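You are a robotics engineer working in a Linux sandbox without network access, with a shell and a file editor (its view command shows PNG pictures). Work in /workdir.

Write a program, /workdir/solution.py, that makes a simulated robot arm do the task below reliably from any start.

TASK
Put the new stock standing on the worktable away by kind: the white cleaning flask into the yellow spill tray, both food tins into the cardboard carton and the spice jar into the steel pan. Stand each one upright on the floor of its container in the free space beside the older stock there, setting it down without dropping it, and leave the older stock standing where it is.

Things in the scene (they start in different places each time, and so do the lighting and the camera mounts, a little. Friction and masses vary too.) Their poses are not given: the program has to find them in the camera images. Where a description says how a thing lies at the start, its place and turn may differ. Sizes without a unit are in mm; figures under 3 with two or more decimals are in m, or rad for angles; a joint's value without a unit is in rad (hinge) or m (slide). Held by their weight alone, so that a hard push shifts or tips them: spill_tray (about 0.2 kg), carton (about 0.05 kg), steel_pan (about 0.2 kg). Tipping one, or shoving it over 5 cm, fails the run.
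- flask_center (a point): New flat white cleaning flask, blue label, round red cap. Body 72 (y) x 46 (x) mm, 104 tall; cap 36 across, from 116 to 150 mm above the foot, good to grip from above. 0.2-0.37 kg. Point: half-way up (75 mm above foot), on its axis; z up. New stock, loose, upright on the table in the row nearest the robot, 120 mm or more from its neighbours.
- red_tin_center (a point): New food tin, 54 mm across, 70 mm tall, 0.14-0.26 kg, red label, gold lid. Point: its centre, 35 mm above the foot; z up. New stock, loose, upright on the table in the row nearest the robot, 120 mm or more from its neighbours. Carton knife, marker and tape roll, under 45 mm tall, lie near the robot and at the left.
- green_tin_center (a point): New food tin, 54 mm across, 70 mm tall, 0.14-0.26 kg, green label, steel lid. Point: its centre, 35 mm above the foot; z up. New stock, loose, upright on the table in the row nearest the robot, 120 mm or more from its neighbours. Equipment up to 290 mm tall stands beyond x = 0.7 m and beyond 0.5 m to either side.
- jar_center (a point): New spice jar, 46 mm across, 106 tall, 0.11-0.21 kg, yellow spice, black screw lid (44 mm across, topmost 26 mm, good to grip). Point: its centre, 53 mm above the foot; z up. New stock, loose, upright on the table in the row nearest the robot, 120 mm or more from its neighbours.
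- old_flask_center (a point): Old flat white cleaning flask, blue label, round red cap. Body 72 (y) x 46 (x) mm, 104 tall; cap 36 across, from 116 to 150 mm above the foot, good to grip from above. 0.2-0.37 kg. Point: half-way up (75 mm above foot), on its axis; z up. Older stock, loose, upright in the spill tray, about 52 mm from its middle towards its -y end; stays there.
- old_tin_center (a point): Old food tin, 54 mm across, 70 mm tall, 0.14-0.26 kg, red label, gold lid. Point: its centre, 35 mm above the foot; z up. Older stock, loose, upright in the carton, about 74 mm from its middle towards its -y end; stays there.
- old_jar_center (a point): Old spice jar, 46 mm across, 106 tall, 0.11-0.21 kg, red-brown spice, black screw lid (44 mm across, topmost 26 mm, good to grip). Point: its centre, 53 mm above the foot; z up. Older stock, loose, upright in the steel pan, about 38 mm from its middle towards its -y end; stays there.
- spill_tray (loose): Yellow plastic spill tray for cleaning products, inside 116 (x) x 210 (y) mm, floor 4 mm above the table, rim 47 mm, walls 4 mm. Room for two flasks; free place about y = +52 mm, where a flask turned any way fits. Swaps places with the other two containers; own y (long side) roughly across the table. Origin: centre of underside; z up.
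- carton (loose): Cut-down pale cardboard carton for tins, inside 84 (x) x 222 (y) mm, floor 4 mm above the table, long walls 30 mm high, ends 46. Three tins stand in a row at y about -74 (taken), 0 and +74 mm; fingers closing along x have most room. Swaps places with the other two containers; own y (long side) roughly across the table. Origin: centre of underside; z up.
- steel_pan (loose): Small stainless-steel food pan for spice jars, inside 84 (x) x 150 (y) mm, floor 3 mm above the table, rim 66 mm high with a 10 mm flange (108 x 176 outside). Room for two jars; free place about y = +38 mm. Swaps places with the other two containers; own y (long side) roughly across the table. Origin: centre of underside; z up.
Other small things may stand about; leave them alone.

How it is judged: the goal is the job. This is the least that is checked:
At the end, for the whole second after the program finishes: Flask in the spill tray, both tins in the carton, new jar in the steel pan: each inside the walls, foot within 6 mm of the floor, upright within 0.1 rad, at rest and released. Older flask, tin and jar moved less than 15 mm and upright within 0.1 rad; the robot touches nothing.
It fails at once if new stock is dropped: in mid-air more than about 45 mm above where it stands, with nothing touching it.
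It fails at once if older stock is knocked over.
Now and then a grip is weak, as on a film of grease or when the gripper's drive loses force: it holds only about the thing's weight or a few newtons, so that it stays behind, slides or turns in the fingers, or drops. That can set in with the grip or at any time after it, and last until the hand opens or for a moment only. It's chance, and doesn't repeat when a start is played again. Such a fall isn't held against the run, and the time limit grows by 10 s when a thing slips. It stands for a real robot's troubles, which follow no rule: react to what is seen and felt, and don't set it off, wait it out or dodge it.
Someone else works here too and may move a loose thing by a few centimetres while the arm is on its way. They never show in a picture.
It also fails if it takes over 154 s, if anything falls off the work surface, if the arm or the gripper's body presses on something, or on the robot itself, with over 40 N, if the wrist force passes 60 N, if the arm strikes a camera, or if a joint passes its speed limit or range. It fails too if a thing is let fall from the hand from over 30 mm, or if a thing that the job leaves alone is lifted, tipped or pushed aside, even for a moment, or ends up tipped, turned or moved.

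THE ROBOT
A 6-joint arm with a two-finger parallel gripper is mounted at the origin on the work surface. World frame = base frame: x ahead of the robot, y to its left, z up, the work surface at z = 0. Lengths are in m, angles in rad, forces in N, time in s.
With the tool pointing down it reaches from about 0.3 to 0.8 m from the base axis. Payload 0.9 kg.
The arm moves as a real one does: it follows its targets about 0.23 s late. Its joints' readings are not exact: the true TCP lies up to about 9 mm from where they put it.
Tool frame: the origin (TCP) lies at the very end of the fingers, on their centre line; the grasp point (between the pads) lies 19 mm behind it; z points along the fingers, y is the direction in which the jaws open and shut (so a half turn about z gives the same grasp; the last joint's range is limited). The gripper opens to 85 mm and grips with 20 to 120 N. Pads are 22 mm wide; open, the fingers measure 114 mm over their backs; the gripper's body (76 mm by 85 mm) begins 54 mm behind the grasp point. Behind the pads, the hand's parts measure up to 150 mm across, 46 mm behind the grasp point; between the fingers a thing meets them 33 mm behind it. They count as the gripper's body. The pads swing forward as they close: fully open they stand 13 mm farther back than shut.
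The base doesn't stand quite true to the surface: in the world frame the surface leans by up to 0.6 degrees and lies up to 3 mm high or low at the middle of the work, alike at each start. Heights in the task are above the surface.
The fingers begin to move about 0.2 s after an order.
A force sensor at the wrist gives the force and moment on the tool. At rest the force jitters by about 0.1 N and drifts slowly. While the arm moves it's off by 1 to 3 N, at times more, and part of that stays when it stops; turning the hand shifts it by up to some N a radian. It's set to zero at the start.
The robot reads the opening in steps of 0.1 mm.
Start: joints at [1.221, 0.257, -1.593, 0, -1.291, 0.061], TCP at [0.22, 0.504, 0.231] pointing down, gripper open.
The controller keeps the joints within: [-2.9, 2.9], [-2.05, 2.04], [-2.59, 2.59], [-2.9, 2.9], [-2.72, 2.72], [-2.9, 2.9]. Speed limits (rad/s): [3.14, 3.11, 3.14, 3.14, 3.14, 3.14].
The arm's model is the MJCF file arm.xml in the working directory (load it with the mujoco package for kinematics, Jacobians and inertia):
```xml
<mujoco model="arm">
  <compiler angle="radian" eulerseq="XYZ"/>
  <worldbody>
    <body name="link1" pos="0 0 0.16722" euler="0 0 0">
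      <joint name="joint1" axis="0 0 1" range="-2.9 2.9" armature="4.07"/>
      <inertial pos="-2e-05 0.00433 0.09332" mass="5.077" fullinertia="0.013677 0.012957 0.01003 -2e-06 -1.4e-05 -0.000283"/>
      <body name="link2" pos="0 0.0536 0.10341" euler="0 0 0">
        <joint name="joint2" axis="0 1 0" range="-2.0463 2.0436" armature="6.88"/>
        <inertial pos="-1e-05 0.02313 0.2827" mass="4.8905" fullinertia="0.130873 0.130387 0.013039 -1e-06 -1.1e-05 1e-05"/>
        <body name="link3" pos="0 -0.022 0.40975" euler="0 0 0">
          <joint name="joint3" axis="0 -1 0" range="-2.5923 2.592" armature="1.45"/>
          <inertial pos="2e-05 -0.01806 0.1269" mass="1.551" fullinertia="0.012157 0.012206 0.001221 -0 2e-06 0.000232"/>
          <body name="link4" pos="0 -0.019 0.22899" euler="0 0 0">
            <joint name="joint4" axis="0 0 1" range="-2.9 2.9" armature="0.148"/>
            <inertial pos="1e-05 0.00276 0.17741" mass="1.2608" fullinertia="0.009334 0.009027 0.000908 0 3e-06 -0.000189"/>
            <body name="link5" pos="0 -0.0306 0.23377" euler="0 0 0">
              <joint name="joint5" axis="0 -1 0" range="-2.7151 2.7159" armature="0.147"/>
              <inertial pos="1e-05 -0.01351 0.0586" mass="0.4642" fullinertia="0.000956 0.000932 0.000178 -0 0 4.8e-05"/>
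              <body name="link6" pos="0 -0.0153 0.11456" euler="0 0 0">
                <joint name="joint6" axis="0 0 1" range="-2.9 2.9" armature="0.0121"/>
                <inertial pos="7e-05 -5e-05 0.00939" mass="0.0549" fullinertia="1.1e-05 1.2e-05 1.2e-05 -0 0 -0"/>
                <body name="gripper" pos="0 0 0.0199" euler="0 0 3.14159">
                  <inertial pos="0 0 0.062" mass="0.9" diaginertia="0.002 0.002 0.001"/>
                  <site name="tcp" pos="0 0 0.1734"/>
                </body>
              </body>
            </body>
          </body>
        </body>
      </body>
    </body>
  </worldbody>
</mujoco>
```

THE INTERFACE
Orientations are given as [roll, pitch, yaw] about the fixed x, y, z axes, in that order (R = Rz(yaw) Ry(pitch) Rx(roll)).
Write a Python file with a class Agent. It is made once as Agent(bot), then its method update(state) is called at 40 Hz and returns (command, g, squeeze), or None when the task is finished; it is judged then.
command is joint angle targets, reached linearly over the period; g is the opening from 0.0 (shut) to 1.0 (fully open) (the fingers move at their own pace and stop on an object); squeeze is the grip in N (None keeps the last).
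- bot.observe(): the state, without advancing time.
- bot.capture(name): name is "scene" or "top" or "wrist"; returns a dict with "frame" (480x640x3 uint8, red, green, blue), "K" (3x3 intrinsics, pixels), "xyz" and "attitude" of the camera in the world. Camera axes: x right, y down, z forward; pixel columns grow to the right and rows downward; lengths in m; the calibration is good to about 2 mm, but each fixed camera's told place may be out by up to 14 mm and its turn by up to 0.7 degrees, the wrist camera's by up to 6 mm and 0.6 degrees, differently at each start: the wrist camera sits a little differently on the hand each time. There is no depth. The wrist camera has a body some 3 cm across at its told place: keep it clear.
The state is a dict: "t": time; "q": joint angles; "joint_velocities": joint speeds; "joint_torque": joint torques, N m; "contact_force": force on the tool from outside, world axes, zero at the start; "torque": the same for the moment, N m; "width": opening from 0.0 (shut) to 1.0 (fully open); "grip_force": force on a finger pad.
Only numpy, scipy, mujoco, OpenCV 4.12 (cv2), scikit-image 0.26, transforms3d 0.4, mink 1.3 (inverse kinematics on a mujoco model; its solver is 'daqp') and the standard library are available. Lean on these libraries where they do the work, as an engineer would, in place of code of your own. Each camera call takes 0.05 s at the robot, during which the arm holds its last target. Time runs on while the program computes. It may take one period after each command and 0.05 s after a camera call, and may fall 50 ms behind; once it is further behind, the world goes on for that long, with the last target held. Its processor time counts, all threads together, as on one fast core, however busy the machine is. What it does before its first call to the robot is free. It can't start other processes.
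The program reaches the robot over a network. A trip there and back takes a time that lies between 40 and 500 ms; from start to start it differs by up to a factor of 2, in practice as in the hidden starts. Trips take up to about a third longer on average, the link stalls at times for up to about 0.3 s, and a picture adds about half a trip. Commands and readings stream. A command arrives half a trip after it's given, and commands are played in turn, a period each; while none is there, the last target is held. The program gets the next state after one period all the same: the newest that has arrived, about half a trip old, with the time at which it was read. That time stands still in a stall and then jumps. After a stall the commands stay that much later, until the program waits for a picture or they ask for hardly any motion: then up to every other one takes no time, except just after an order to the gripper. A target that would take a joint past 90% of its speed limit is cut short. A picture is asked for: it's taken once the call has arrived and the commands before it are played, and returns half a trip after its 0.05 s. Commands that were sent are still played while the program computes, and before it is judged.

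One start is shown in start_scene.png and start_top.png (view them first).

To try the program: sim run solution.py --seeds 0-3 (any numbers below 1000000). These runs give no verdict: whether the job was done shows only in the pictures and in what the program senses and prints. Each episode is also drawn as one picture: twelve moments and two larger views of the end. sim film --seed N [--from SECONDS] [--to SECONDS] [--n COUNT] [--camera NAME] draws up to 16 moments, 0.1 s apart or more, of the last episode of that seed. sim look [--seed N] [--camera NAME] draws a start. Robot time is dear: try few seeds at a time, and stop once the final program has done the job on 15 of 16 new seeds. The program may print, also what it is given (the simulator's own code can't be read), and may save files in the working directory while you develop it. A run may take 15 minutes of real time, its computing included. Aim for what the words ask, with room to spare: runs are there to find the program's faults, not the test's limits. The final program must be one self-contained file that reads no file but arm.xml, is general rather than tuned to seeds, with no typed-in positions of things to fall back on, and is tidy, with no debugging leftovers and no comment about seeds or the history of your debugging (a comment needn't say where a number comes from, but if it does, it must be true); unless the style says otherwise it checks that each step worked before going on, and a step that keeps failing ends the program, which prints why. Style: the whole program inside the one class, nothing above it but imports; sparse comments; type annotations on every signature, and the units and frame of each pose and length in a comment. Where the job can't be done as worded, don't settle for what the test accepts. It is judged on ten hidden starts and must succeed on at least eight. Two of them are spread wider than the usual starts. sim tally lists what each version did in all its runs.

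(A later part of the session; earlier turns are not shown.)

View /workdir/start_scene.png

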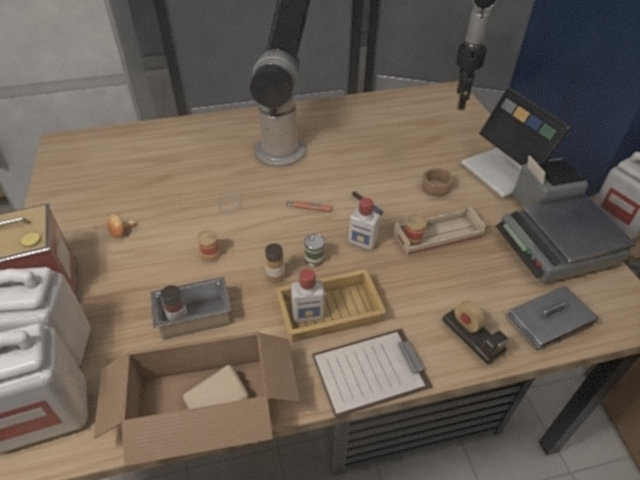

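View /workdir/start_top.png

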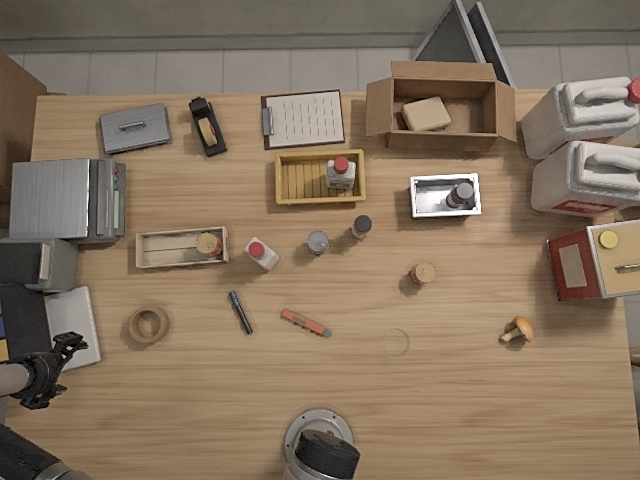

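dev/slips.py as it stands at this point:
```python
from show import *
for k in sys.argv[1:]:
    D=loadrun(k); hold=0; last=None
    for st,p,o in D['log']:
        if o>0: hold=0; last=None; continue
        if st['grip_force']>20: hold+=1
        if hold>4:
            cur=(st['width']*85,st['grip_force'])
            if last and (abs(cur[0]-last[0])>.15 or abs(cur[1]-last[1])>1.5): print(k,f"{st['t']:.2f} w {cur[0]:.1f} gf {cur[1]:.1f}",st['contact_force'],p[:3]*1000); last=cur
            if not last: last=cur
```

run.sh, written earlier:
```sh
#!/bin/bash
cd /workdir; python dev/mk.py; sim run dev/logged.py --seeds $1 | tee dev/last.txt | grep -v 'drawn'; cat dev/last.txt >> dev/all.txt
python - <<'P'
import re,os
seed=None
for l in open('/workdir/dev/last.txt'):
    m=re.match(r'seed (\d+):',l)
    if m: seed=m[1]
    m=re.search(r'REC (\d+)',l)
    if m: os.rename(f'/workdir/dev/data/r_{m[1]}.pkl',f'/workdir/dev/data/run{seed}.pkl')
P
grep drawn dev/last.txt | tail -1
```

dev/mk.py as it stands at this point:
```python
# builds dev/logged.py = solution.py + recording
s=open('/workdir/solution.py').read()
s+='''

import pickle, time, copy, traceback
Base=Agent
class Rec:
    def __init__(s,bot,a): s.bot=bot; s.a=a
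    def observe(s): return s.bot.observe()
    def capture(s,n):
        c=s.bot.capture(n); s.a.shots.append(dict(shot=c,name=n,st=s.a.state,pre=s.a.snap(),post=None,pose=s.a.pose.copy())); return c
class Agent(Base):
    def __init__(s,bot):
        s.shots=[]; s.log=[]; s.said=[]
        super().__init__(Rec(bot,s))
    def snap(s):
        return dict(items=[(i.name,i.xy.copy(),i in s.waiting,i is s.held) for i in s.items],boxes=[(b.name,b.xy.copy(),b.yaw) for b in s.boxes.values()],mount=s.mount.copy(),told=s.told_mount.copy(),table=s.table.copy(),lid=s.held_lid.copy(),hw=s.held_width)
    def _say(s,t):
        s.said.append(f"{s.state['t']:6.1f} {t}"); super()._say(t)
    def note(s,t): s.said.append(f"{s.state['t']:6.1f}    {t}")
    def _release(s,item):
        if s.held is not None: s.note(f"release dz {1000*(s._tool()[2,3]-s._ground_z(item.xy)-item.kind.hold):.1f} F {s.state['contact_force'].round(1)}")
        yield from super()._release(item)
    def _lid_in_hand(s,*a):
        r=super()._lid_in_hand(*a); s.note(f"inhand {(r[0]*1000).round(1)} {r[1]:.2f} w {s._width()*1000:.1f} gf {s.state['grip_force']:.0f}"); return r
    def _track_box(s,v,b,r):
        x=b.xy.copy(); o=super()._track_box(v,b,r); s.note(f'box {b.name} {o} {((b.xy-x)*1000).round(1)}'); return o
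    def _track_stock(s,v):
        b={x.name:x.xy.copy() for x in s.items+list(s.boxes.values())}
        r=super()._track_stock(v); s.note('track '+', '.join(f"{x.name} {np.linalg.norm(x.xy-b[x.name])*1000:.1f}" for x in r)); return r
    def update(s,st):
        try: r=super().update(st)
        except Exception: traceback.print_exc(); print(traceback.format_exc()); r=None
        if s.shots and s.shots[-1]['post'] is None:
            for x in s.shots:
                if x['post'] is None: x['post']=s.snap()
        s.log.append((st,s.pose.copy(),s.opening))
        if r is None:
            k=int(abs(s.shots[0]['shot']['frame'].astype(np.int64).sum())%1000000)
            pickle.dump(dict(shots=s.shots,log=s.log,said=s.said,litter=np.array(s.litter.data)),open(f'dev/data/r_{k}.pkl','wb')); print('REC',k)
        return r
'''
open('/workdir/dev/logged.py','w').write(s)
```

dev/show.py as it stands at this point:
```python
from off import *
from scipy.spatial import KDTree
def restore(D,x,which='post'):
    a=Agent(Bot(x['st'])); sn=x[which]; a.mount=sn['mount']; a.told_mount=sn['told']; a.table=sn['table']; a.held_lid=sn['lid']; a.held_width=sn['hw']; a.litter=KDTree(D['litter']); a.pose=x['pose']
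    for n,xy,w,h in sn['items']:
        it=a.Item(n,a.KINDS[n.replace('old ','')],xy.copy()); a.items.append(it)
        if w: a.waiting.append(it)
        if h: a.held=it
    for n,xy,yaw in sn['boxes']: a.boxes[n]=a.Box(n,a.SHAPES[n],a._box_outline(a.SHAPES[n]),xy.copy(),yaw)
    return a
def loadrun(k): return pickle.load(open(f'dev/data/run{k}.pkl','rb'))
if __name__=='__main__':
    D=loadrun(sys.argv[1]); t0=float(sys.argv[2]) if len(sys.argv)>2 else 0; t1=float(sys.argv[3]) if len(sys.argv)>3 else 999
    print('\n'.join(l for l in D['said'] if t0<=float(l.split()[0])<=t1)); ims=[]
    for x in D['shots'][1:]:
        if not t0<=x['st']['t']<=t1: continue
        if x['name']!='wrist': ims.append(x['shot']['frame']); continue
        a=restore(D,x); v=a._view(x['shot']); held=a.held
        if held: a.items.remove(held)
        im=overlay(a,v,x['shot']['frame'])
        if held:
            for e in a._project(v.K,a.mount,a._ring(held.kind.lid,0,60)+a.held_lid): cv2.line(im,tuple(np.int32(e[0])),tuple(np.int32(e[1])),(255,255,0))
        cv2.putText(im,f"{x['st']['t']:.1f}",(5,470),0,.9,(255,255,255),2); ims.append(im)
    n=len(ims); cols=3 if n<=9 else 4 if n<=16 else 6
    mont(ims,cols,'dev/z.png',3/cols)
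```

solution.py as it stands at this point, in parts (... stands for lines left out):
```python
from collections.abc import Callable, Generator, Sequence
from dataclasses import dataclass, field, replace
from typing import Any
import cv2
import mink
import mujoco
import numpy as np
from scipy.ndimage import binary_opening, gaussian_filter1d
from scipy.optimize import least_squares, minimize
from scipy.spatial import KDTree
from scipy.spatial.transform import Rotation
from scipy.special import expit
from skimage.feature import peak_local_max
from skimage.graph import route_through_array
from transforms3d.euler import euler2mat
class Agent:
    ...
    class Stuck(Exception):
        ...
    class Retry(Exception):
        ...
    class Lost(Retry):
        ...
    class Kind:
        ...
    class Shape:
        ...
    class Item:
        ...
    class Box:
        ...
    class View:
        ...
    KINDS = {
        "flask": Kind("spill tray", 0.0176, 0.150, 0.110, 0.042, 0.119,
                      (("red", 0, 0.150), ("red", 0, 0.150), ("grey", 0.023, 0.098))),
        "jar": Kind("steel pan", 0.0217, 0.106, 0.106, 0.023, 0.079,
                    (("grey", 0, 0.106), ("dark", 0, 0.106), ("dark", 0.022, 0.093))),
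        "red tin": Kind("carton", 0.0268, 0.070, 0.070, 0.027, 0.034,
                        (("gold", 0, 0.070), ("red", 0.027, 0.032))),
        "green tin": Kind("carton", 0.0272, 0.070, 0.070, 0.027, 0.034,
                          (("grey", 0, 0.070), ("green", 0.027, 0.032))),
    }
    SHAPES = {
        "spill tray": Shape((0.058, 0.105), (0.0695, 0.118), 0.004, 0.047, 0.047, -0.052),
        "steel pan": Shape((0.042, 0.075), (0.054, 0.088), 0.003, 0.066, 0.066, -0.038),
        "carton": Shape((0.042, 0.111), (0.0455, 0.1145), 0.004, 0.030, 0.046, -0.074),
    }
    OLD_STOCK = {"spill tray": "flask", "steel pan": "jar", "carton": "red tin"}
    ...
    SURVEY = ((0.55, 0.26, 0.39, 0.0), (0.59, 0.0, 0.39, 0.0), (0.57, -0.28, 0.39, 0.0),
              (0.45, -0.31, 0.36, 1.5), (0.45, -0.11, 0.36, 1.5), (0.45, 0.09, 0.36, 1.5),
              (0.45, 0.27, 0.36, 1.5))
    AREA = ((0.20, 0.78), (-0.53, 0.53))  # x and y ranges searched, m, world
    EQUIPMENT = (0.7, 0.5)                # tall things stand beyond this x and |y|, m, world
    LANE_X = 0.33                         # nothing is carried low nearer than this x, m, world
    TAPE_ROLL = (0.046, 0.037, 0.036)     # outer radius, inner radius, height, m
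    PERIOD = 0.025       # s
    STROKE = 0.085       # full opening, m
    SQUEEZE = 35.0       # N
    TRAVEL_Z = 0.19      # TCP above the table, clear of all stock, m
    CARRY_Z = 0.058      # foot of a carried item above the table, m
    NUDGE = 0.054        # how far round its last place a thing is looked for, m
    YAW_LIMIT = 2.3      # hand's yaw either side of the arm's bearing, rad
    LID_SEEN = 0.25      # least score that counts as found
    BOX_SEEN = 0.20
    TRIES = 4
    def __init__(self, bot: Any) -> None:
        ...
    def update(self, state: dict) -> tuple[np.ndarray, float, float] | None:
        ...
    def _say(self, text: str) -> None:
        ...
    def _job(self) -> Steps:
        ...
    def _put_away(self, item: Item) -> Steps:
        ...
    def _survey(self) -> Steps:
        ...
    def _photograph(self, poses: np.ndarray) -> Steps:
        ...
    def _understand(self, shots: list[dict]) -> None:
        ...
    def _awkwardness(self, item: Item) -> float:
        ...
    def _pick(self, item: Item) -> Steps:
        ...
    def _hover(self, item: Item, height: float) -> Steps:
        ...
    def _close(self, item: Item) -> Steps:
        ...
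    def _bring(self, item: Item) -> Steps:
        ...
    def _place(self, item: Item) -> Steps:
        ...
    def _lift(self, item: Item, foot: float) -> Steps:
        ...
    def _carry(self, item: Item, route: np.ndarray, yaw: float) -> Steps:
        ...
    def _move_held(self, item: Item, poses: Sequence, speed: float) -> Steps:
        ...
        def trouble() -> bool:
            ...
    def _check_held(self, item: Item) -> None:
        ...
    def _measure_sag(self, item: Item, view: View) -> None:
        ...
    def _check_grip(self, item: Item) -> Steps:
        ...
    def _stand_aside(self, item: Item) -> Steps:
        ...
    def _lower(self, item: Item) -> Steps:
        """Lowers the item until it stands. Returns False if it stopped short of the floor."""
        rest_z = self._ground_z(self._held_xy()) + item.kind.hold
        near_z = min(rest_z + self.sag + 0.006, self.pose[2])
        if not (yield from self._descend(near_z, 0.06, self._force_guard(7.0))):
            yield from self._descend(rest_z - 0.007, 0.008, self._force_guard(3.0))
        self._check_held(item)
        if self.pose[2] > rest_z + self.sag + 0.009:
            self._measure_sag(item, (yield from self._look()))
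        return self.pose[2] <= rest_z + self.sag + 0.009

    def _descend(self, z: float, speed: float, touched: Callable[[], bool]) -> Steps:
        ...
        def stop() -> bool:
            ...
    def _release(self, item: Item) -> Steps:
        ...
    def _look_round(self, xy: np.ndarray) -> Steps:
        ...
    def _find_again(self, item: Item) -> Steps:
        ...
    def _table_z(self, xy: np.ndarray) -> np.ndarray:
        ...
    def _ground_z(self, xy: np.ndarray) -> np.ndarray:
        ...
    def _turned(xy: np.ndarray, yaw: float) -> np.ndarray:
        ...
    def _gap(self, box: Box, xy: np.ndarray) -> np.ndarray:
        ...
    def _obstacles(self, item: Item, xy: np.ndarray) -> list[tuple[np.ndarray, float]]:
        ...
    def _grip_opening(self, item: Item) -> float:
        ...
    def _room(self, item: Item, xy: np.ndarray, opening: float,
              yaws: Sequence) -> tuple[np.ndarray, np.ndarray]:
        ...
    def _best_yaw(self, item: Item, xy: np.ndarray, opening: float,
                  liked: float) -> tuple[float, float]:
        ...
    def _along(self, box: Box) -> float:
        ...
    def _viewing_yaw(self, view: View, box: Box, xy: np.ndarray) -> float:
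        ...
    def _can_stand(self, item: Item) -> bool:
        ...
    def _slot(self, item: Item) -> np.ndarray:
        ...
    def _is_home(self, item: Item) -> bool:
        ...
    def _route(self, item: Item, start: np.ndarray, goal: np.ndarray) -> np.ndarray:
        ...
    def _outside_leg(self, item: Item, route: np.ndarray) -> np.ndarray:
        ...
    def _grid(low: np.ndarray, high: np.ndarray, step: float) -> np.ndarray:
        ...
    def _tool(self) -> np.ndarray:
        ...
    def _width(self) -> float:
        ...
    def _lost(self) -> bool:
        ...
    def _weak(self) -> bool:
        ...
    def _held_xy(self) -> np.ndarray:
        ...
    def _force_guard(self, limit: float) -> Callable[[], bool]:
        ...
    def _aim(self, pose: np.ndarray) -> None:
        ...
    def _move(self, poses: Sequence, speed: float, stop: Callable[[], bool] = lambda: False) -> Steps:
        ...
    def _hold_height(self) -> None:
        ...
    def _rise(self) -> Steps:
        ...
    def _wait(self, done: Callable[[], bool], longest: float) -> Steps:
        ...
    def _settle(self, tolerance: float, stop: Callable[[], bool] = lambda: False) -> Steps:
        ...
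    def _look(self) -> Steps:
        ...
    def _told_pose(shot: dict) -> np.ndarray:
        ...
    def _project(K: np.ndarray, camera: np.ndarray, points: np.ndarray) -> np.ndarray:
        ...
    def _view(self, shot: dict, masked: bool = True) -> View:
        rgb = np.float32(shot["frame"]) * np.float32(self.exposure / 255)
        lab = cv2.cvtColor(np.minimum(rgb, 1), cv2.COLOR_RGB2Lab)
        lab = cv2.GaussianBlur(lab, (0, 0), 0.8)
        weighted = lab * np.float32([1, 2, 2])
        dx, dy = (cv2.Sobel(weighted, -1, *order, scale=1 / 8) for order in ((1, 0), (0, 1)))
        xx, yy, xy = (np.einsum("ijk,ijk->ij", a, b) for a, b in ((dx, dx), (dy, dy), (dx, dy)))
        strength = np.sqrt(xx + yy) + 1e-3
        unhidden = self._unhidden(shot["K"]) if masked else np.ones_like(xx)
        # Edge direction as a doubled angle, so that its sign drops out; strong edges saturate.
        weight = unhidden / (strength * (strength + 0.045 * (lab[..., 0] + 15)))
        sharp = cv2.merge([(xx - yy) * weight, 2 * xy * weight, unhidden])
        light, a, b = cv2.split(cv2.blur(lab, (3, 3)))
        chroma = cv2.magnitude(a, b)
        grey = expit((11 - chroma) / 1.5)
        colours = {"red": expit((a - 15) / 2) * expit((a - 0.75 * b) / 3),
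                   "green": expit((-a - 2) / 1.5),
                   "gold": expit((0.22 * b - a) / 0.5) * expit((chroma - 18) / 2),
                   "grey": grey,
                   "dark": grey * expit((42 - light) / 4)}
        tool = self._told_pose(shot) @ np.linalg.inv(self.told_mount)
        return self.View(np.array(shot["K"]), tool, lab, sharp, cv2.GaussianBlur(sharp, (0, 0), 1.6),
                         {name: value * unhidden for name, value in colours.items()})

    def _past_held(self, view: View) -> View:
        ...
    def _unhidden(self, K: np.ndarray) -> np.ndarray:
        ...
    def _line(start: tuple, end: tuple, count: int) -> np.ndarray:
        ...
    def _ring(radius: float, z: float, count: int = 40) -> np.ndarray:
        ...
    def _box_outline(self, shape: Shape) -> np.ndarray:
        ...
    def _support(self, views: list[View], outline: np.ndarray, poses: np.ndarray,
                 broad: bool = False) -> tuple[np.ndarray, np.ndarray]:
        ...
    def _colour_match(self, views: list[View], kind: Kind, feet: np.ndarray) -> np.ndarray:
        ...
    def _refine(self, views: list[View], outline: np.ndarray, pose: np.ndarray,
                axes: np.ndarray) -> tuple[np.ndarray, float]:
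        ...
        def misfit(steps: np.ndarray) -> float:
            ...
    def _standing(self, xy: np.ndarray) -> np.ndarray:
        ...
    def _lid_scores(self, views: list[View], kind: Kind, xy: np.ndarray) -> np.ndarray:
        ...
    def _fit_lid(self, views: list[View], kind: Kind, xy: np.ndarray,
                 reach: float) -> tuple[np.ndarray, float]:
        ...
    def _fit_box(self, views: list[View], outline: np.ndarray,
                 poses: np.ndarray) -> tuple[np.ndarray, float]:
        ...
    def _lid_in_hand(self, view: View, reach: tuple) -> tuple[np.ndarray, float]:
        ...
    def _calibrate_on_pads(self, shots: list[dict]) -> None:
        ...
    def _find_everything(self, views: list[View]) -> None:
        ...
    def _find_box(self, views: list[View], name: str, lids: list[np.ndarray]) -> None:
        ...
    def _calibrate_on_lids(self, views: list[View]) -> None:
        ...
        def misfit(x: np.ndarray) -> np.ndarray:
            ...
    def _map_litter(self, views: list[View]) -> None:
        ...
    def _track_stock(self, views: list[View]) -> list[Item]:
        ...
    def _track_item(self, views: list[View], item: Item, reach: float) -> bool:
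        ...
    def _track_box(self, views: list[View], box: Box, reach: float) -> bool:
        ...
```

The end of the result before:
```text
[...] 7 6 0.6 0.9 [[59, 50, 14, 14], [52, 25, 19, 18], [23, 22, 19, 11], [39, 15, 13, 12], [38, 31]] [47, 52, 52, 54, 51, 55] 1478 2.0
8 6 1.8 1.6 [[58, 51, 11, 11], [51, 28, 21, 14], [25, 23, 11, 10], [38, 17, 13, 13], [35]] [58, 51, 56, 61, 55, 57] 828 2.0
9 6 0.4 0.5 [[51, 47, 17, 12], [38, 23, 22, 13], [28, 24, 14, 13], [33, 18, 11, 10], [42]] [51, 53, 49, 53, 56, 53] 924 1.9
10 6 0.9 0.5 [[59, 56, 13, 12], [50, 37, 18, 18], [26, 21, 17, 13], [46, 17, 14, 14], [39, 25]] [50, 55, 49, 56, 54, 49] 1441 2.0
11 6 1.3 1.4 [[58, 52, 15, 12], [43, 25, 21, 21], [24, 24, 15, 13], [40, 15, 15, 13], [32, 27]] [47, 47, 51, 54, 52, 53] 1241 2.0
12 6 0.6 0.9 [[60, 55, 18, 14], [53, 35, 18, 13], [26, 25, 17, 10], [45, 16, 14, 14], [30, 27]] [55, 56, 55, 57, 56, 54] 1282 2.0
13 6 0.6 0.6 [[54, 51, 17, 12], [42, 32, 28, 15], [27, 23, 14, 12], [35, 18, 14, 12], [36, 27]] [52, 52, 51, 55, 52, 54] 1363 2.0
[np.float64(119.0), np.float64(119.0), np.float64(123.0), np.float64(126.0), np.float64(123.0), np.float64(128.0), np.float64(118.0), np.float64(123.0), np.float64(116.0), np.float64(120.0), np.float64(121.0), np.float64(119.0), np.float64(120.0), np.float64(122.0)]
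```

```bash
cd /workdir; python - <<'E'
s=open('solution.py').read()
a="weight = unhidden / (strength * (strength + 0.045 * (lab[..., 0] + 15)))"
assert a in s
s=s.replace(a,"faint = 0.045 * (cv2.blur(lab[..., 0], (25, 25)) + 15)\n        weight = unhidden / (strength * (strength + faint))")
open('solution.py','w').write(s)
m=open('dev/surv.py').read()
m=m.replace("    err=max(","""    V=[a._view(s) for s in shots]; G=a._grid(*np.transpose(a.AREA),.003); pk=[]
    for it in a.waiting:
        sc=a._lid_scores(V,it.kind,G); own=sc[np.linalg.norm(G-it.xy,axis=-1)<.01].max()
        for b in a.boxes.values(): sc[a._gap(b,G)<.015]=0
        for o in a.waiting: sc[np.linalg.norm(G-o.xy,axis=-1)<.045]=0
        pk.append((int(own*100),int(sc.max()*100)))
    err=max(""")
open('dev/surv.py','w').write(m)
m=open('dev/mk.py').read().replace("hw=s.held_width)","hw=s.held_width,ex=s.exposure)"); open('dev/mk.py','w').write(m)
m=open('dev/show.py').read().replace("a.pose=x['pose']","a.pose=x['pose']; a.exposure=sn.get('ex',1.0)"); open('dev/show.py','w').write(m)
E
OMP_NUM_THREADS=1 python dev/surv.py 06 0 1 2 3 4 5 6 7 8 9 10 11 12 13; dev/run.sh 103,109,112,117,119,121,124,126
```

```text
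0 0 4.7 0.1 [(58, 12), (51, 20), (40, 17), (51, 15)] [51, 55, 50, 57, 52, 55] 1419 3.4
1 0 1.0 0.1 [(60, 12), (50, 23), (29, 17), (50, 17)] [49, 57, 50, 55, 51, 52] 1339 3.2
2 0 1.8 0.2 [(60, 13), (51, 20), (34, 17), (54, 16)] [52, 53, 54, 57, 51, 55] 1385 3.4
3 0 3.0 0.2 [(62, 12), (52, 19), (37, 19), (52, 15)] [50, 58, 54, 53, 52, 54] 1423 3.4
4 0 2.6 0.3 [(60, 15), (46, 24), (36, 16), (45, 15)] [55, 53, 52, 54, 53, 55] 1480 3.4
5 0 1.0 0.2 [(61, 18), (49, 25), (32, 15), (52, 17)] [57, 54, 59, 58, 54, 60] 1374 3.3
6 0 2.7 0.5 [(63, 11), (54, 19), (37, 17), (45, 15)] [49, 52, 57, 54, 54, 55] 1279 3.4
7 0 0.4 0.1 [(63, 14), (55, 17), (36, 20), (48, 13)] [50, 51, 53, 55, 50, 57] 1485 3.4
8 0 1.9 0.3 [(54, 12), (53, 18), (36, 9), (51, 16)] [59, 51, 57, 62, 54, 59] 830 3.3
9 0 0.5 0.1 [(57, 13), (44, 23), (36, 11), (41, 18)] [51, 52, 50, 54, 55, 54] 896 3.2
10 0 1.1 0.1 [(58, 12), (52, 20), (32, 17), (54, 16)] [51, 54, 49, 57, 53, 50] 1442 3.3
11 0 0.5 0.1 [(59, 12), (50, 18), (36, 14), (50, 12)] [48, 46, 52, 55, 51, 55] 1277 3.3
12 0 0.4 0.0 [(61, 17), (55, 18), (40, 19), (51, 16)] [56, 55, 56, 58, 55, 56] 1287 3.3
13 0 2.1 0.1 [(59, 14), (50, 26), (35, 18), (44, 18)] [52, 51, 52, 55, 51, 55] 1365 3.3
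0 6 4.5 0.2 [(58, 12), (51, 20), (27, 17), (50, 15)] [51, 56, 50, 57, 53, 56] 1480 3.3
1 6 0.6 0.1 [(60, 12), (49, 23), (22, 16), (47, 16)] [49, 58, 50, 54, 52, 53] 1295 3.3
2 6 2.0 0.1 [(59, 13), (50, 20), (25, 16), (52, 16)] [52, 53, 55, 57, 51, 55] 1380 3.3
3 6 2.7 0.3 [(61, 12), (51, 19), (26, 18), (44, 13)] [50, 59, 54, 53, 53, 54] 1372 3.4
4 6 2.5 0.3 [(58, 14), (46, 23), (28, 17), (28, 15)] [54, 54, 53, 53, 54, 55] 1472 3.2
5 6 1.2 0.3 [(59, 17), (49, 25), (23, 14), (47, 17)] [56, 55, 59, 57, 55, 61] 1344 3.3
6 6 2.6 0.7 [(60, 12), (53, 16), (28, 17), (29, 13)] [48, 53, 57, 54, 55, 56] 1310 3.2
7 6 0.5 0.0 [(61, 14), (56, 18), (25, 17), (45, 13)] [49, 52, 53, 54, 51, 57] 1513 3.3
8 6 1.9 0.4 [(54, 12), (54, 18), (27, 10), (40, 15)] [59, 52, 57, 62, 55, 59] 844 3.3
9 6 0.6 0.0 [(55, 13), (43, 23), (25, 14), (35, 18)] [51, 53, 50, 53, 55, 54] 919 3.4
10 6 0.9 0.0 [(58, 12), (52, 20), (23, 17), (47, 16)] [50, 54, 50, 56, 53, 50] 1442 3.2
11 6 0.6 0.0 [(59, 12), (49, 17), (26, 13), (45, 11)] [48, 47, 52, 55, 52, 55] 1272 3.2
12 6 0.7 0.3 [(59, 16), (55, 18), (27, 16), (48, 17)] [56, 56, 56, 58, 55, 56] 1283 3.3
13 6 1.8 0.1 [(57, 16), (50, 26), (24, 16), (38, 18)] [52, 51, 53, 55, 52, 56] 1365 3.3
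seed 103: ran (92.43 s, 2.84 s of it while the program computed)
  peaks (forces smoothed over 0.04 s; joint_speed as a share of its limit): {'wrist_N': 14.89, 'joint_speed': 0.44}; upsets: ['flask was moved 18 mm at 19.6 s']
  printed:
      34.8 s  the flask stands in the spill tray
      53.8 s  the jar stands in the steel pan
      70.2 s  the red tin stands in the carton
      91.0 s  the green tin stands in the carton
    REC 678762
seed 109: ran (98.8 s, 2.95 s of it while the program computed)
  peaks (forces smoothed over 0.04 s; joint_speed as a share of its limit): {'wrist_N': 20.15, 'joint_speed': 0.44}
  printed:
      36.2 s  the flask stands in the spill tray
      53.9 s  the jar stands in the steel pan
      71.9 s  the red tin stands in the carton
      79.3 s  green tin: the grip is weak
      97.3 s  the green tin stands in the carton
    REC 373317
seed 112: ran (96.22 s, 2.8 s of it while the program computed)
  peaks (forces smoothed over 0.04 s; joint_speed as a share of its limit): {'wrist_N': 28.26, 'joint_speed': 0.44}
  printed:
      38.5 s  the flask stands in the spill tray
      57.6 s  the jar stands in the steel pan
      75.0 s  the red tin stands in the carton
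      94.7 s  the green tin stands in the carton
    REC 480294
seed 117: ran (115.73 s, 3.06 s of it while the program computed)
  peaks (forces smoothed over 0.04 s; joint_speed as a share of its limit): {'wrist_N': 21.84, 'joint_speed': 0.44}; upsets: ['flask was moved 29 mm at 20.5 s']
  printed:
      38.9 s  the flask stands in the spill tray
      46.6 s  jar: the grip is weak
      54.3 s  jar: the grip weakened
      71.6 s  the jar stands in the steel pan
      78.8 s  red tin: the grip is weak
      96.3 s  the red tin stands in the carton
     114.2 s  the green tin stands in the carton
    REC 964193
seed 119: ran (118.69 s, 2.84 s of it while the program computed)
  peaks (forces smoothed over 0.04 s; joint_speed as a share of its limit): {'wrist_N': 25.21, 'joint_speed': 0.43}; upsets: ['flask was moved 27 mm at 22.0 s']
  printed:
      43.9 s  the flask stands in the spill tray
      63.4 s  the jar stands in the steel pan
      83.4 s  the red tin stands in the carton
      98.1 s  green tin: the grip weakened
     117.1 s  the green tin stands in the carton
    REC 88507
seed 121: ran (91.11 s, 2.84 s of it while the program computed)
  peaks (forces smoothed over 0.04 s; joint_speed as a share of its limit): {'wrist_N': 14.38, 'joint_speed': 0.44}; upsets: ['flask was moved 15 mm at 19.6 s']
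  printed:
      37.2 s  the flask stands in the spill tray
      55.4 s  the jar stands in the steel pan
      73.3 s  the red tin stands in the carton
      89.6 s  the green tin stands in the carton
    REC 967969
seed 124: ran (98.09 s, 2.76 s of it while the program computed)
  peaks (forces smoothed over 0.04 s; joint_speed as a share of its limit): {'wrist_N': 27.81, 'joint_speed': 0.47}
  printed:
      37.2 s  the flask stands in the spill tray
      56.7 s  the jar stands in the steel pan
      77.8 s  the red tin stands in the carton
      96.5 s  the green tin stands in the carton
    REC 366514
seed 126: ran (93.07 s, 2.72 s of it while the program computed)
  peaks (forces smoothed over 0.04 s; joint_speed as a share of its limit): {'wrist_N': 16.26, 'joint_speed': 0.44}; upsets: ['flask was moved 18 mm at 19.1 s']
  printed:
      37.6 s  the flask stands in the spill tray
      57.4 s  the jar stands in the steel pan
      74.3 s  the red tin stands in the carton
      91.7 s  the green tin stands in the carton
    REC 605539
8 run
seed 126 drawn, picture: /workdir/pics/film_30_126.png
```

```bash
cd /workdir; cat > dev/audit.py <<'E'
from show import *
import re
for k in sys.argv[1:]:
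    D=loadrun(k); S=D['shots']; L=D['log']; a0=restore(D,S[7]); aN=restore(D,S[-1])
    ts=np.array([x['st']['t'] for x in S]); F=np.array([l[0]['contact_force'] for l in L]); T=np.array([l[0]['t'] for l in L])
    # force steps relative to 1 s earlier
    dF=F[40:]-F[:-40]; i=np.argmax(dF[:,2]); yaw=np.array([l[1][3] for l in L]); still=np.array([np.ptp(yaw[max(0,j-30):j+41])<.05 for j in range(len(dF))]); j=np.argmax(np.linalg.norm(dF[:,:2],axis=1)*still)
    cl=(1,0); hd=(1,0); cur=-1
    for st,p,o in L[::2]:
        n=np.searchsorted(ts,st['t'])-1
        if n<8: continue
        if n!=cur: a=restore(D,S[n]); cur=n
        a.state=st; Tm=a._tool(); xy=Tm[:2,3]; z=Tm[2,3]-a._table_z(xy); yw=np.arctan2(Tm[1,0],Tm[0,0])
        it=a.held if (o==0 and a.held) else min(a.waiting or a.items,key=lambda i:np.linalg.norm(i.xy-xy))
        if o==0 and a.held and z>it.kind.hold+.003:
            c=min(max(d-it.kind.girth,z-it.kind.hold-top) for d,top in a._obstacles(it,xy)); cl=min(cl,(c,st['t']))
        if z<.18:
            it2=a.Item('x',a.Kind('',0,0,0,0,z-(a._ground_z(xy)-a._table_z(xy)),()),xy); keep=a.items; a.items=[i for i in keep if i is not it]
            hd=min(hd,(a._room(it2,xy,st['width']*.085,[yw])[0][0],st['t'])); a.items=keep
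    old=[round(float(np.linalg.norm(i.xy-j.xy))*1000) for i,j in zip(a0.items[:3],aN.items[:3])]; bx=[round(float(np.linalg.norm(a0.boxes[n].xy-aN.boxes[n].xy))*1000) for n in a0.boxes]
    mg=[]
    for it in aN.items[3:]:
        b=aN.boxes[it.kind.home]; mg.append(round(1000*min(d-it.kind.girth for d,top in aN._obstacles(it,it.xy))))
    dz=[float(re.search(r'dz (\S+)',l)[1]) for l in D['said'] if 'release dz' in l]
    print(k,f"Fz +{dF[i,2]:.0f}@{T[i+40]:.0f} Fxy {np.linalg.norm(dF[j,:2]):.1f}@{T[j+40]:.0f} item clr {cl[0]*1000:.0f}@{cl[1]:.0f} hand clr {hd[0]*1000:.0f}@{hd[1]:.0f} old {old} box {bx} margins {mg} dz {dz}")
E
python dev/audit.py 103 109 112 117 119 121 124 126; python dev/show.py 119 88 103;  python dev/slips.py 117 119;  python - <<'E'
import cv2,numpy as np,glob
ims=[cv2.imread(f'pics/film_30_{k}.png')[675:,600:] for k in (103,109,112,117,119,121,124,126)]
ims=[cv2.resize(i[60:330,80:520],None,fx=1.45,fy=1.45,interpolation=cv2.INTER_CUBIC) for i in ims]; ims.append(0*ims[0])
cv2.imwrite('dev/z.png',np.vstack([np.hstack(ims[i:i+3]) for i in (0,3,6)]))
E
```

View /workdir/dev/z.png

```text
103 Fz +16@52 Fxy 6.6@77 item clr 11@85 hand clr 9@69 old [1, 1, 6] box [1, 1, 6] margins [14, 17, 14, 15] dz [-0.5, -0.9, -0.3, 0.1]
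109 Fz +21@52 Fxy 6.1@79 item clr 11@31 hand clr 12@70 old [5, 3, 3] box [3, 3, 7] margins [13, 19, 15, 15] dz [4.7, 0.9, 2.3, 0.1, 3.8]
112 Fz +30@93 Fxy 5.8@93 item clr 11@30 hand clr 9@73 old [3, 2, 1] box [2, 1, 2] margins [14, 18, 14, 15] dz [0.4, -2.0, -0.8, 0.1]
117 Fz +27@78 Fxy 9.1@78 item clr 10@35 hand clr 9@94 old [6, 3, 3] box [5, 1, 4] margins [11, 18, 14, 15] dz [0.3, -0.0, 5.6, 1.2, -0.0, -0.5, 0.2]
119 Fz +28@98 Fxy 8.2@102 item clr 8@40 hand clr 7@81 old [2, 4, 1] box [2, 1, 4] margins [12, 16, 13, 15] dz [-0.2, -1.2, -2.1, 3.7, 2.9]
121 Fz +17@71 Fxy 6.9@80 item clr 11@32 hand clr 9@88 old [4, 1, 2] box [4, 3, 2] margins [11, 18, 15, 15] dz [-0.9, 0.2, 0.7, -0.2]
124 Fz +30@75 Fxy 10.6@65 item clr 12@31 hand clr 9@94 old [2, 3, 3] box [2, 3, 3] margins [13, 18, 15, 15] dz [-1.4, -0.3, 2.5, -0.6]
126 Fz +18@90 Fxy 5.9@64 item clr 11@88 hand clr 10@72 old [5, 3, 3] box [5, 3, 2] margins [14, 14, 14, 15] dz [-0.0, -3.7, 1.0, 1.4]
  89.5    track green tin 3.3
  92.0    inhand [ -1.   0. -36.] 0.53 w 53.1 gf 38
  93.8    inhand [ -1.   0. -36.] 0.51 w 53.0 gf 37
  95.4    inhand [ -0.   0. -34.] 0.60 w 52.8 gf 44
  97.5    release dz 3.7 F [-6.9  1.1  0.8]
  98.1 green tin: the grip weakened
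  99.8    track green tin 1.0
 102.3    inhand [ -1.   0. -36.] 0.53 w 53.1 gf 38
117 50.76 w 43.3 gf 18.7 [ 0.1  1.2 -1.4] [ 507.6 -163.4   97.7]
117 50.78 w 43.5 gf 13.0 [ 0.4  1.1 -0.9] [ 507.6 -163.4   97.7]
117 50.81 w 43.5 gf 11.1 [ 0.5  1.2 -0. ] [ 507.6 -163.4   97.7]
117 50.94 w 43.5 gf 9.6 [ 1.   0.5 -1.1] [ 507.6 -163.4   97.7]
117 51.12 w 42.7 gf 40.2 [ 0.2  2.4 -1.2] [ 507.6 -163.4   97.7]
119 93.84 w 53.1 gf 28.8 [-6.8  0.4 -2.3] [ 450.6 -265.5   90.4]
119 93.87 w 53.3 gf 23.7 [-6.8  0.7 -2.2] [ 450.6 -265.5   90.4]
119 93.89 w 53.3 gf 21.8 [-6.9  0.5 -2. ] [ 450.6 -265.5   90.4]
119 93.93 w 52.8 gf 44.1 [-7.6  1.1 -2.8] [ 450.6 -265.5   90.3]
```

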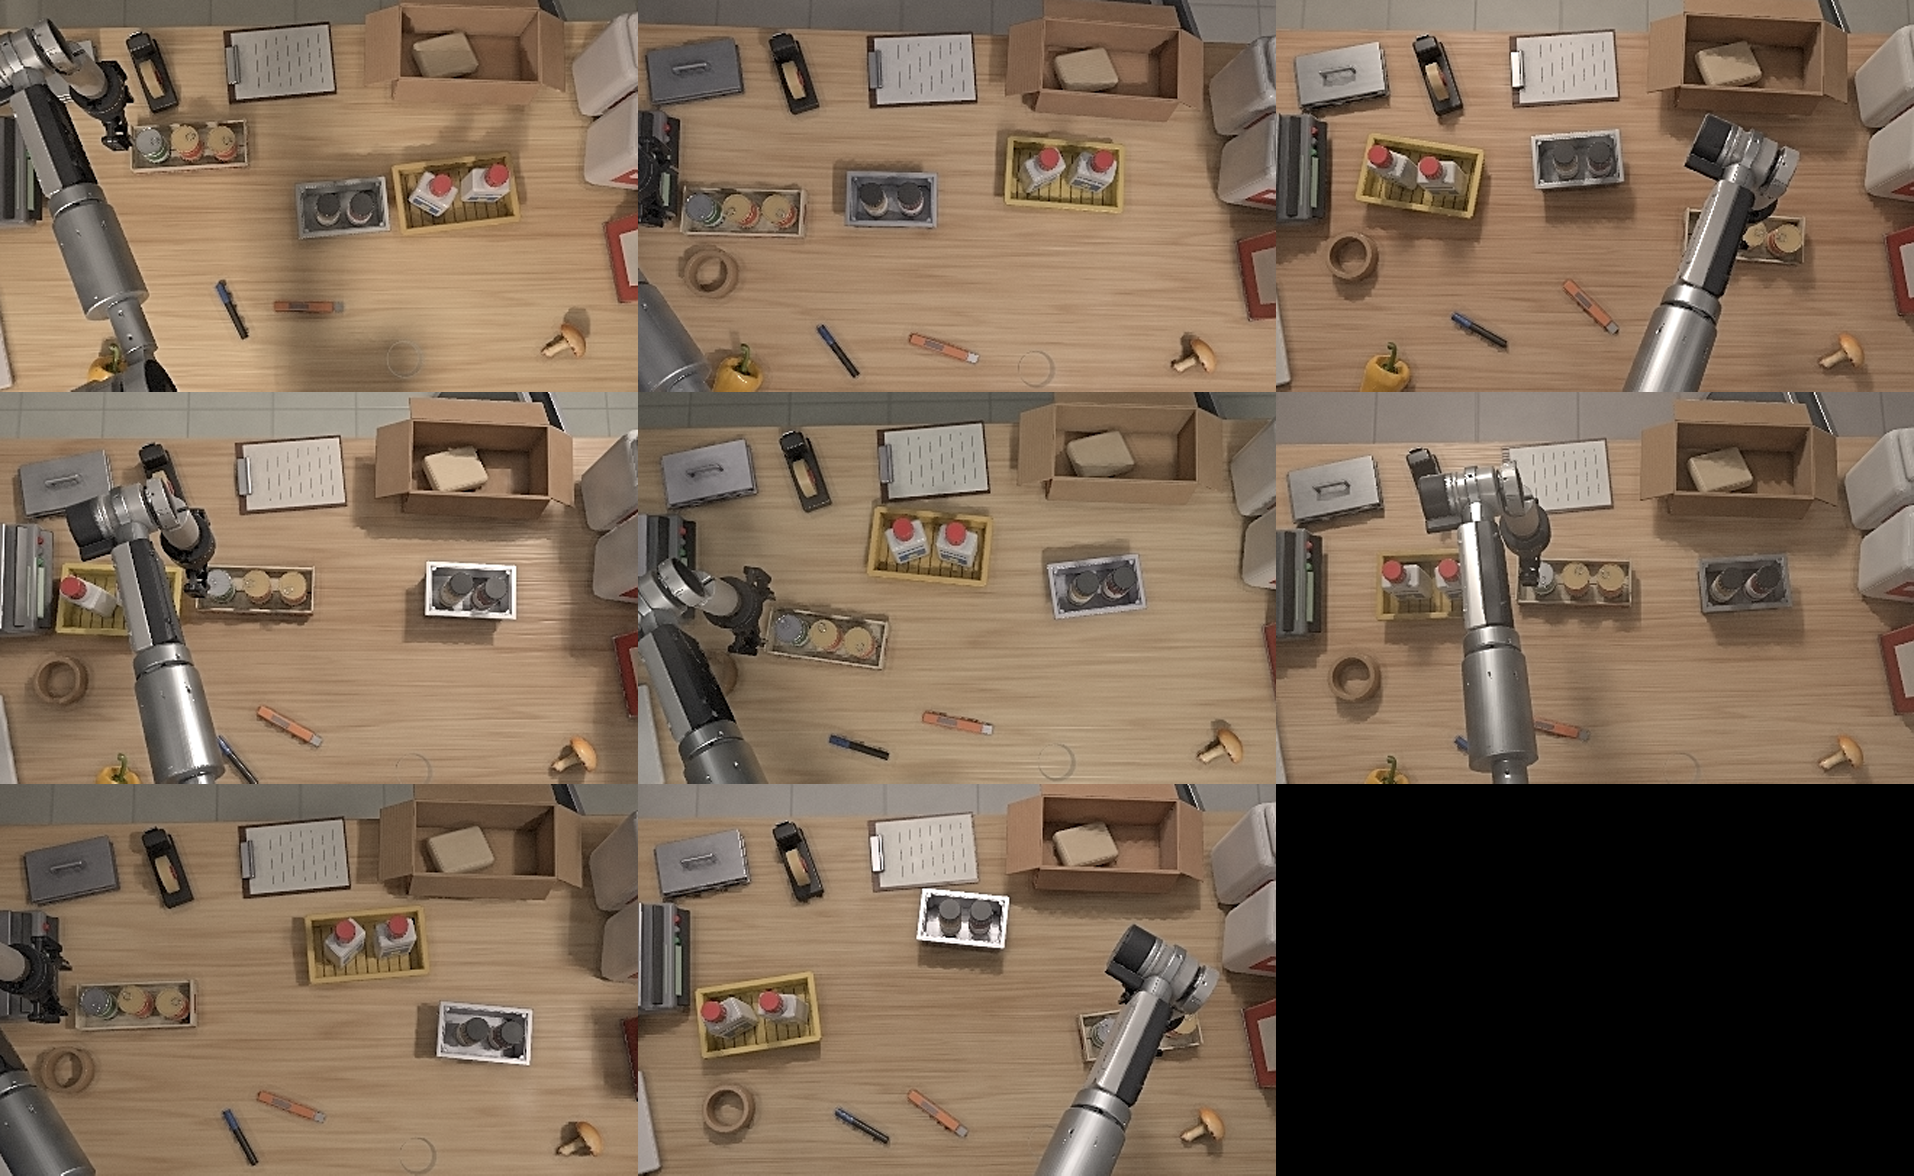

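```bash
cd /workdir; python - <<'E'
s=open('solution.py').read()
def rep(a,b,n=1):
    global s
    assert s.count(a)==n,(s.count(a),a); s=s.replace(a,b)
rep("near_z = min(rest_z + self.sag + 0.006, self.pose[2])","near_z = min(rest_z + self.sag + 0.007, self.pose[2])")
rep("self._descend(rest_z - 0.007, 0.008,","self._descend(rest_z - 0.007, 0.006,")
rep("rest_z + self.sag + 0.009","rest_z + self.sag + 0.013",2)
rep("TRIES = 4","TRIES = 5")
open('solution.py','w').write(s)
E
python dev/mk.py; cat dev/logged.py > dev/fault.py; cat >> dev/fault.py <<'E'

Logged=Agent
class Agent(Logged):
    def __init__(s,bot):
        s.dropped=set(); s.force=0; s.shifted=set(); super().__init__(bot)
    def _bring(s,item):
        if item.name in ('red tin','flask') and item.name not in s.shifted:
            s.shifted.add(item.name); b=s.boxes[item.kind.home]; d=np.array([0.02,0.022]) if item.name=='flask' else np.array([-0.018,-0.025])
            for i in s.items:
                if i is not item and s._gap(b,i.xy)<0: i.xy=i.xy+d
            b.xy=b.xy+d; s._say('TEST: belief about '+b.name+' shifted')
        yield from super()._bring(item)
    def update(s,st):
        r=super().update(st)
        if r is None: return r
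        it=s.held
        if it and it.name in ('jar','flask','green tin') and it.name not in s.dropped and s.opening==0 and s.pose[2]>it.kind.hold+.04 and 0.09<np.linalg.norm(s.pose[:2]-s.gripped_at)<0.3 and s._can_stand(it) and np.linalg.norm(it.xy-s.gripped_at)<.01 and s.log[-30][2]==0 and s.log[-30][1][2]>it.kind.hold+.04:
            s.dropped.add(it.name); s.force=5; s._say('TEST: dropping '+it.name)
        if s.force: s.force-=1; return r[0],s.held_width/.085+.1,r[2]
        return r
E
sim run dev/fault.py --seeds 7,9 | tee dev/last.txt
```

```text
seed 7: ran (31.77 s, 2.82 s of it while the program computed)
  peaks (forces smoothed over 0.04 s; joint_speed as a share of its limit): {'wrist_N': 6.33, 'joint_speed': 0.44}
  printed:
      22.0 s  TEST: belief about spill tray shifted
      24.3 s  TEST: dropping flask
      25.5 s  flask: slipped out of the fingers
      30.3 s  giving up: the flask is not standing anywhere near
    REC 271968
seed 9: ran (138.64 s, 3.32 s of it while the program computed)
  peaks (forces smoothed over 0.04 s; joint_speed as a share of its limit): {'wrist_N': 16.12, 'joint_speed': 0.46}; upsets: ['flask was moved 22 mm at 20.0 s']
  printed:
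      25.7 s  TEST: belief about spill tray shifted
      28.2 s  TEST: dropping flask
      29.6 s  flask: slipped out of the fingers
      50.0 s  the flask stands in the spill tray
      58.1 s  TEST: dropping jar
      59.9 s  jar: slipped out of the fingers
      81.3 s  jar: the grip weakened
      95.6 s  the jar stands in the steel pan
     103.3 s  TEST: belief about carton shifted
     117.2 s  the red tin stands in the carton
     124.5 s  green tin: the grip is weak
     130.7 s  TEST: dropping green tin
     132.5 s  green tin: slipped out of the fingers
     137.1 s  giving up: the green tin is not standing anywhere near
    REC 292638
seed 7 drawn, picture: /workdir/pics/film_32_7.png
seed 9 drawn, picture: /workdir/pics/film_32_9.png
2 run
```

```bash
cd /workdir; mv dev/data/r_271968.pkl dev/data/run907.pkl; mv dev/data/r_292638.pkl dev/data/run909.pkl; python dev/show.py 907 22 32; cp dev/z.png dev/za.png; python dev/show.py 909 129 140; python - <<'E'
import cv2,numpy as np
cv2.imwrite('dev/z.png',np.vstack([cv2.imread(f)[:480] for f in ('dev/za.png','dev/z.png')]))
E
sim film --seed 7 --from 24.3 --to 26 --n 12 --camera wrist; sim film --seed 9 --from 130.8 --to 134 --n 12 --camera scene
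```

View /workdir/dev/z.png

```text
  22.0    inhand [ -1.  -1. -31.] 0.47 w 35.1 gf 36
  22.0 TEST: belief about spill tray shifted
  23.5    inhand [ -1.  -1. -31.] 0.47 w 35.1 gf 35
  24.3 TEST: dropping flask
  25.5 flask: slipped out of the fingers
  30.3 giving up: the flask is not standing anywhere near
 130.0    inhand [  2.   0. -34.] 0.52 w 53.1 gf 37
 130.7 TEST: dropping green tin
 132.5 green tin: slipped out of the fingers
 137.1 giving up: the green tin is not standing anywhere near
picture: /workdir/pics/part_0_7.png
picture: /workdir/pics/part_1_9.png
```

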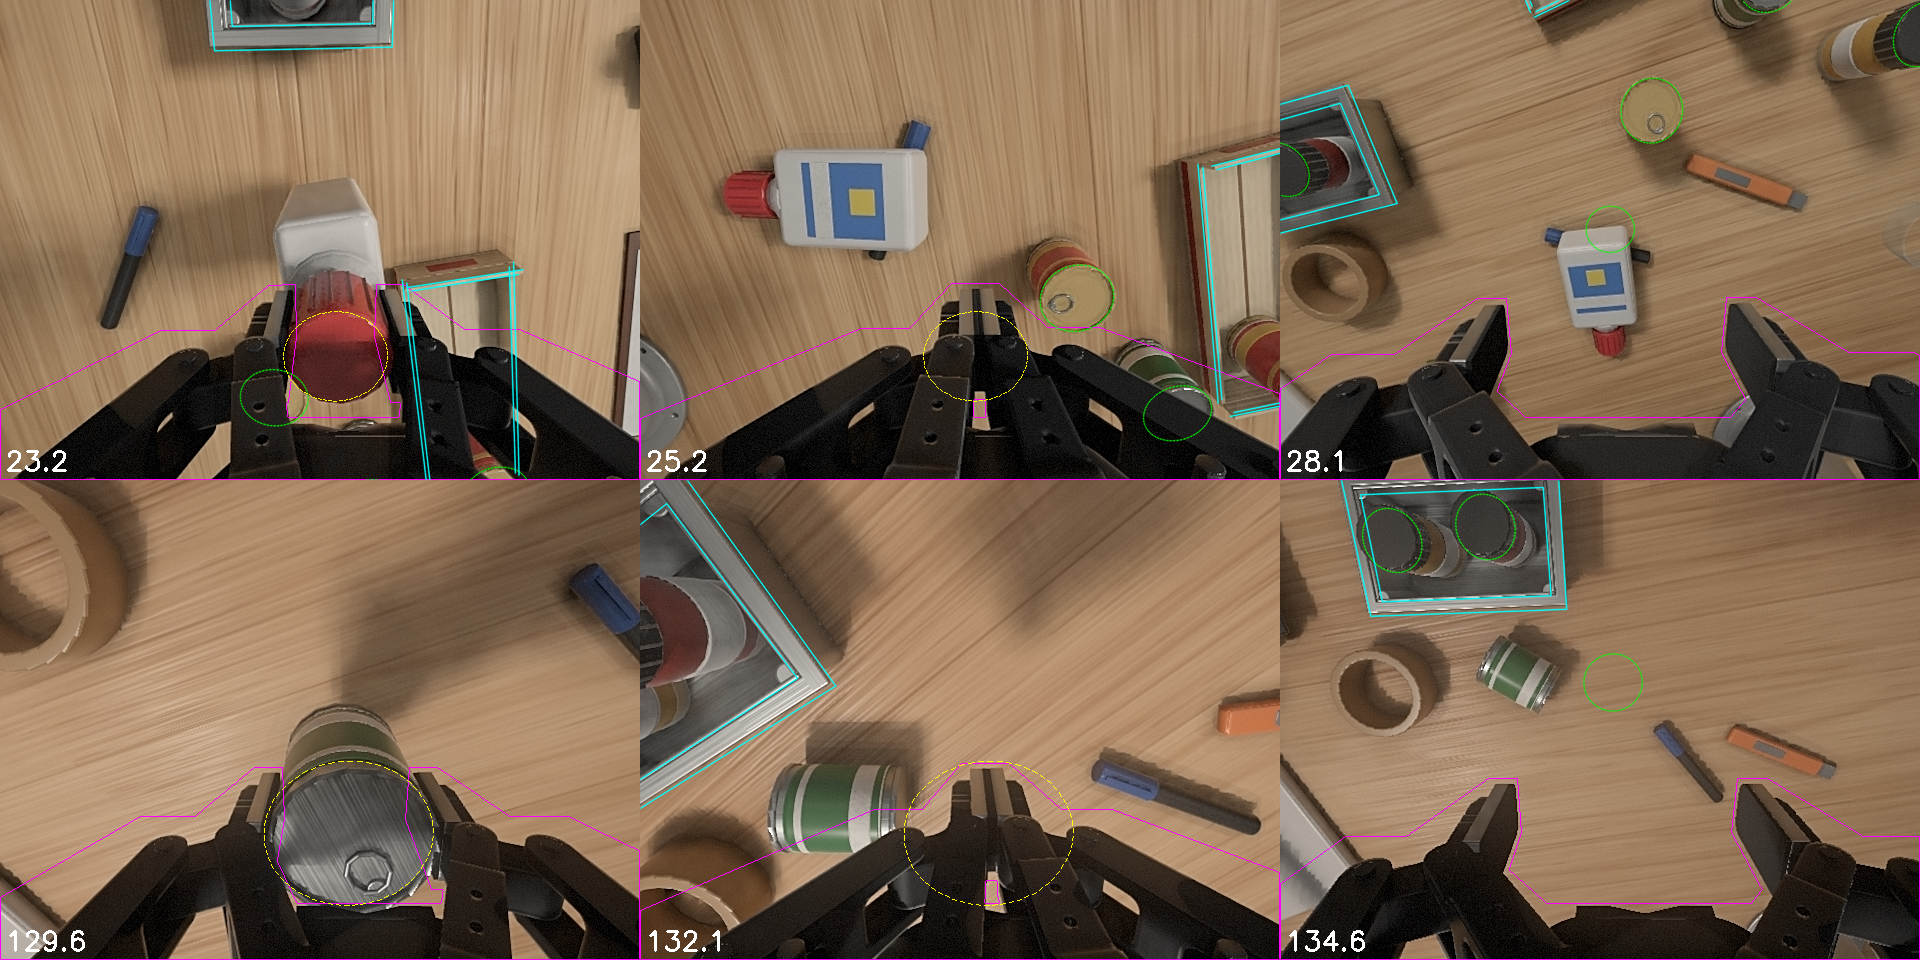

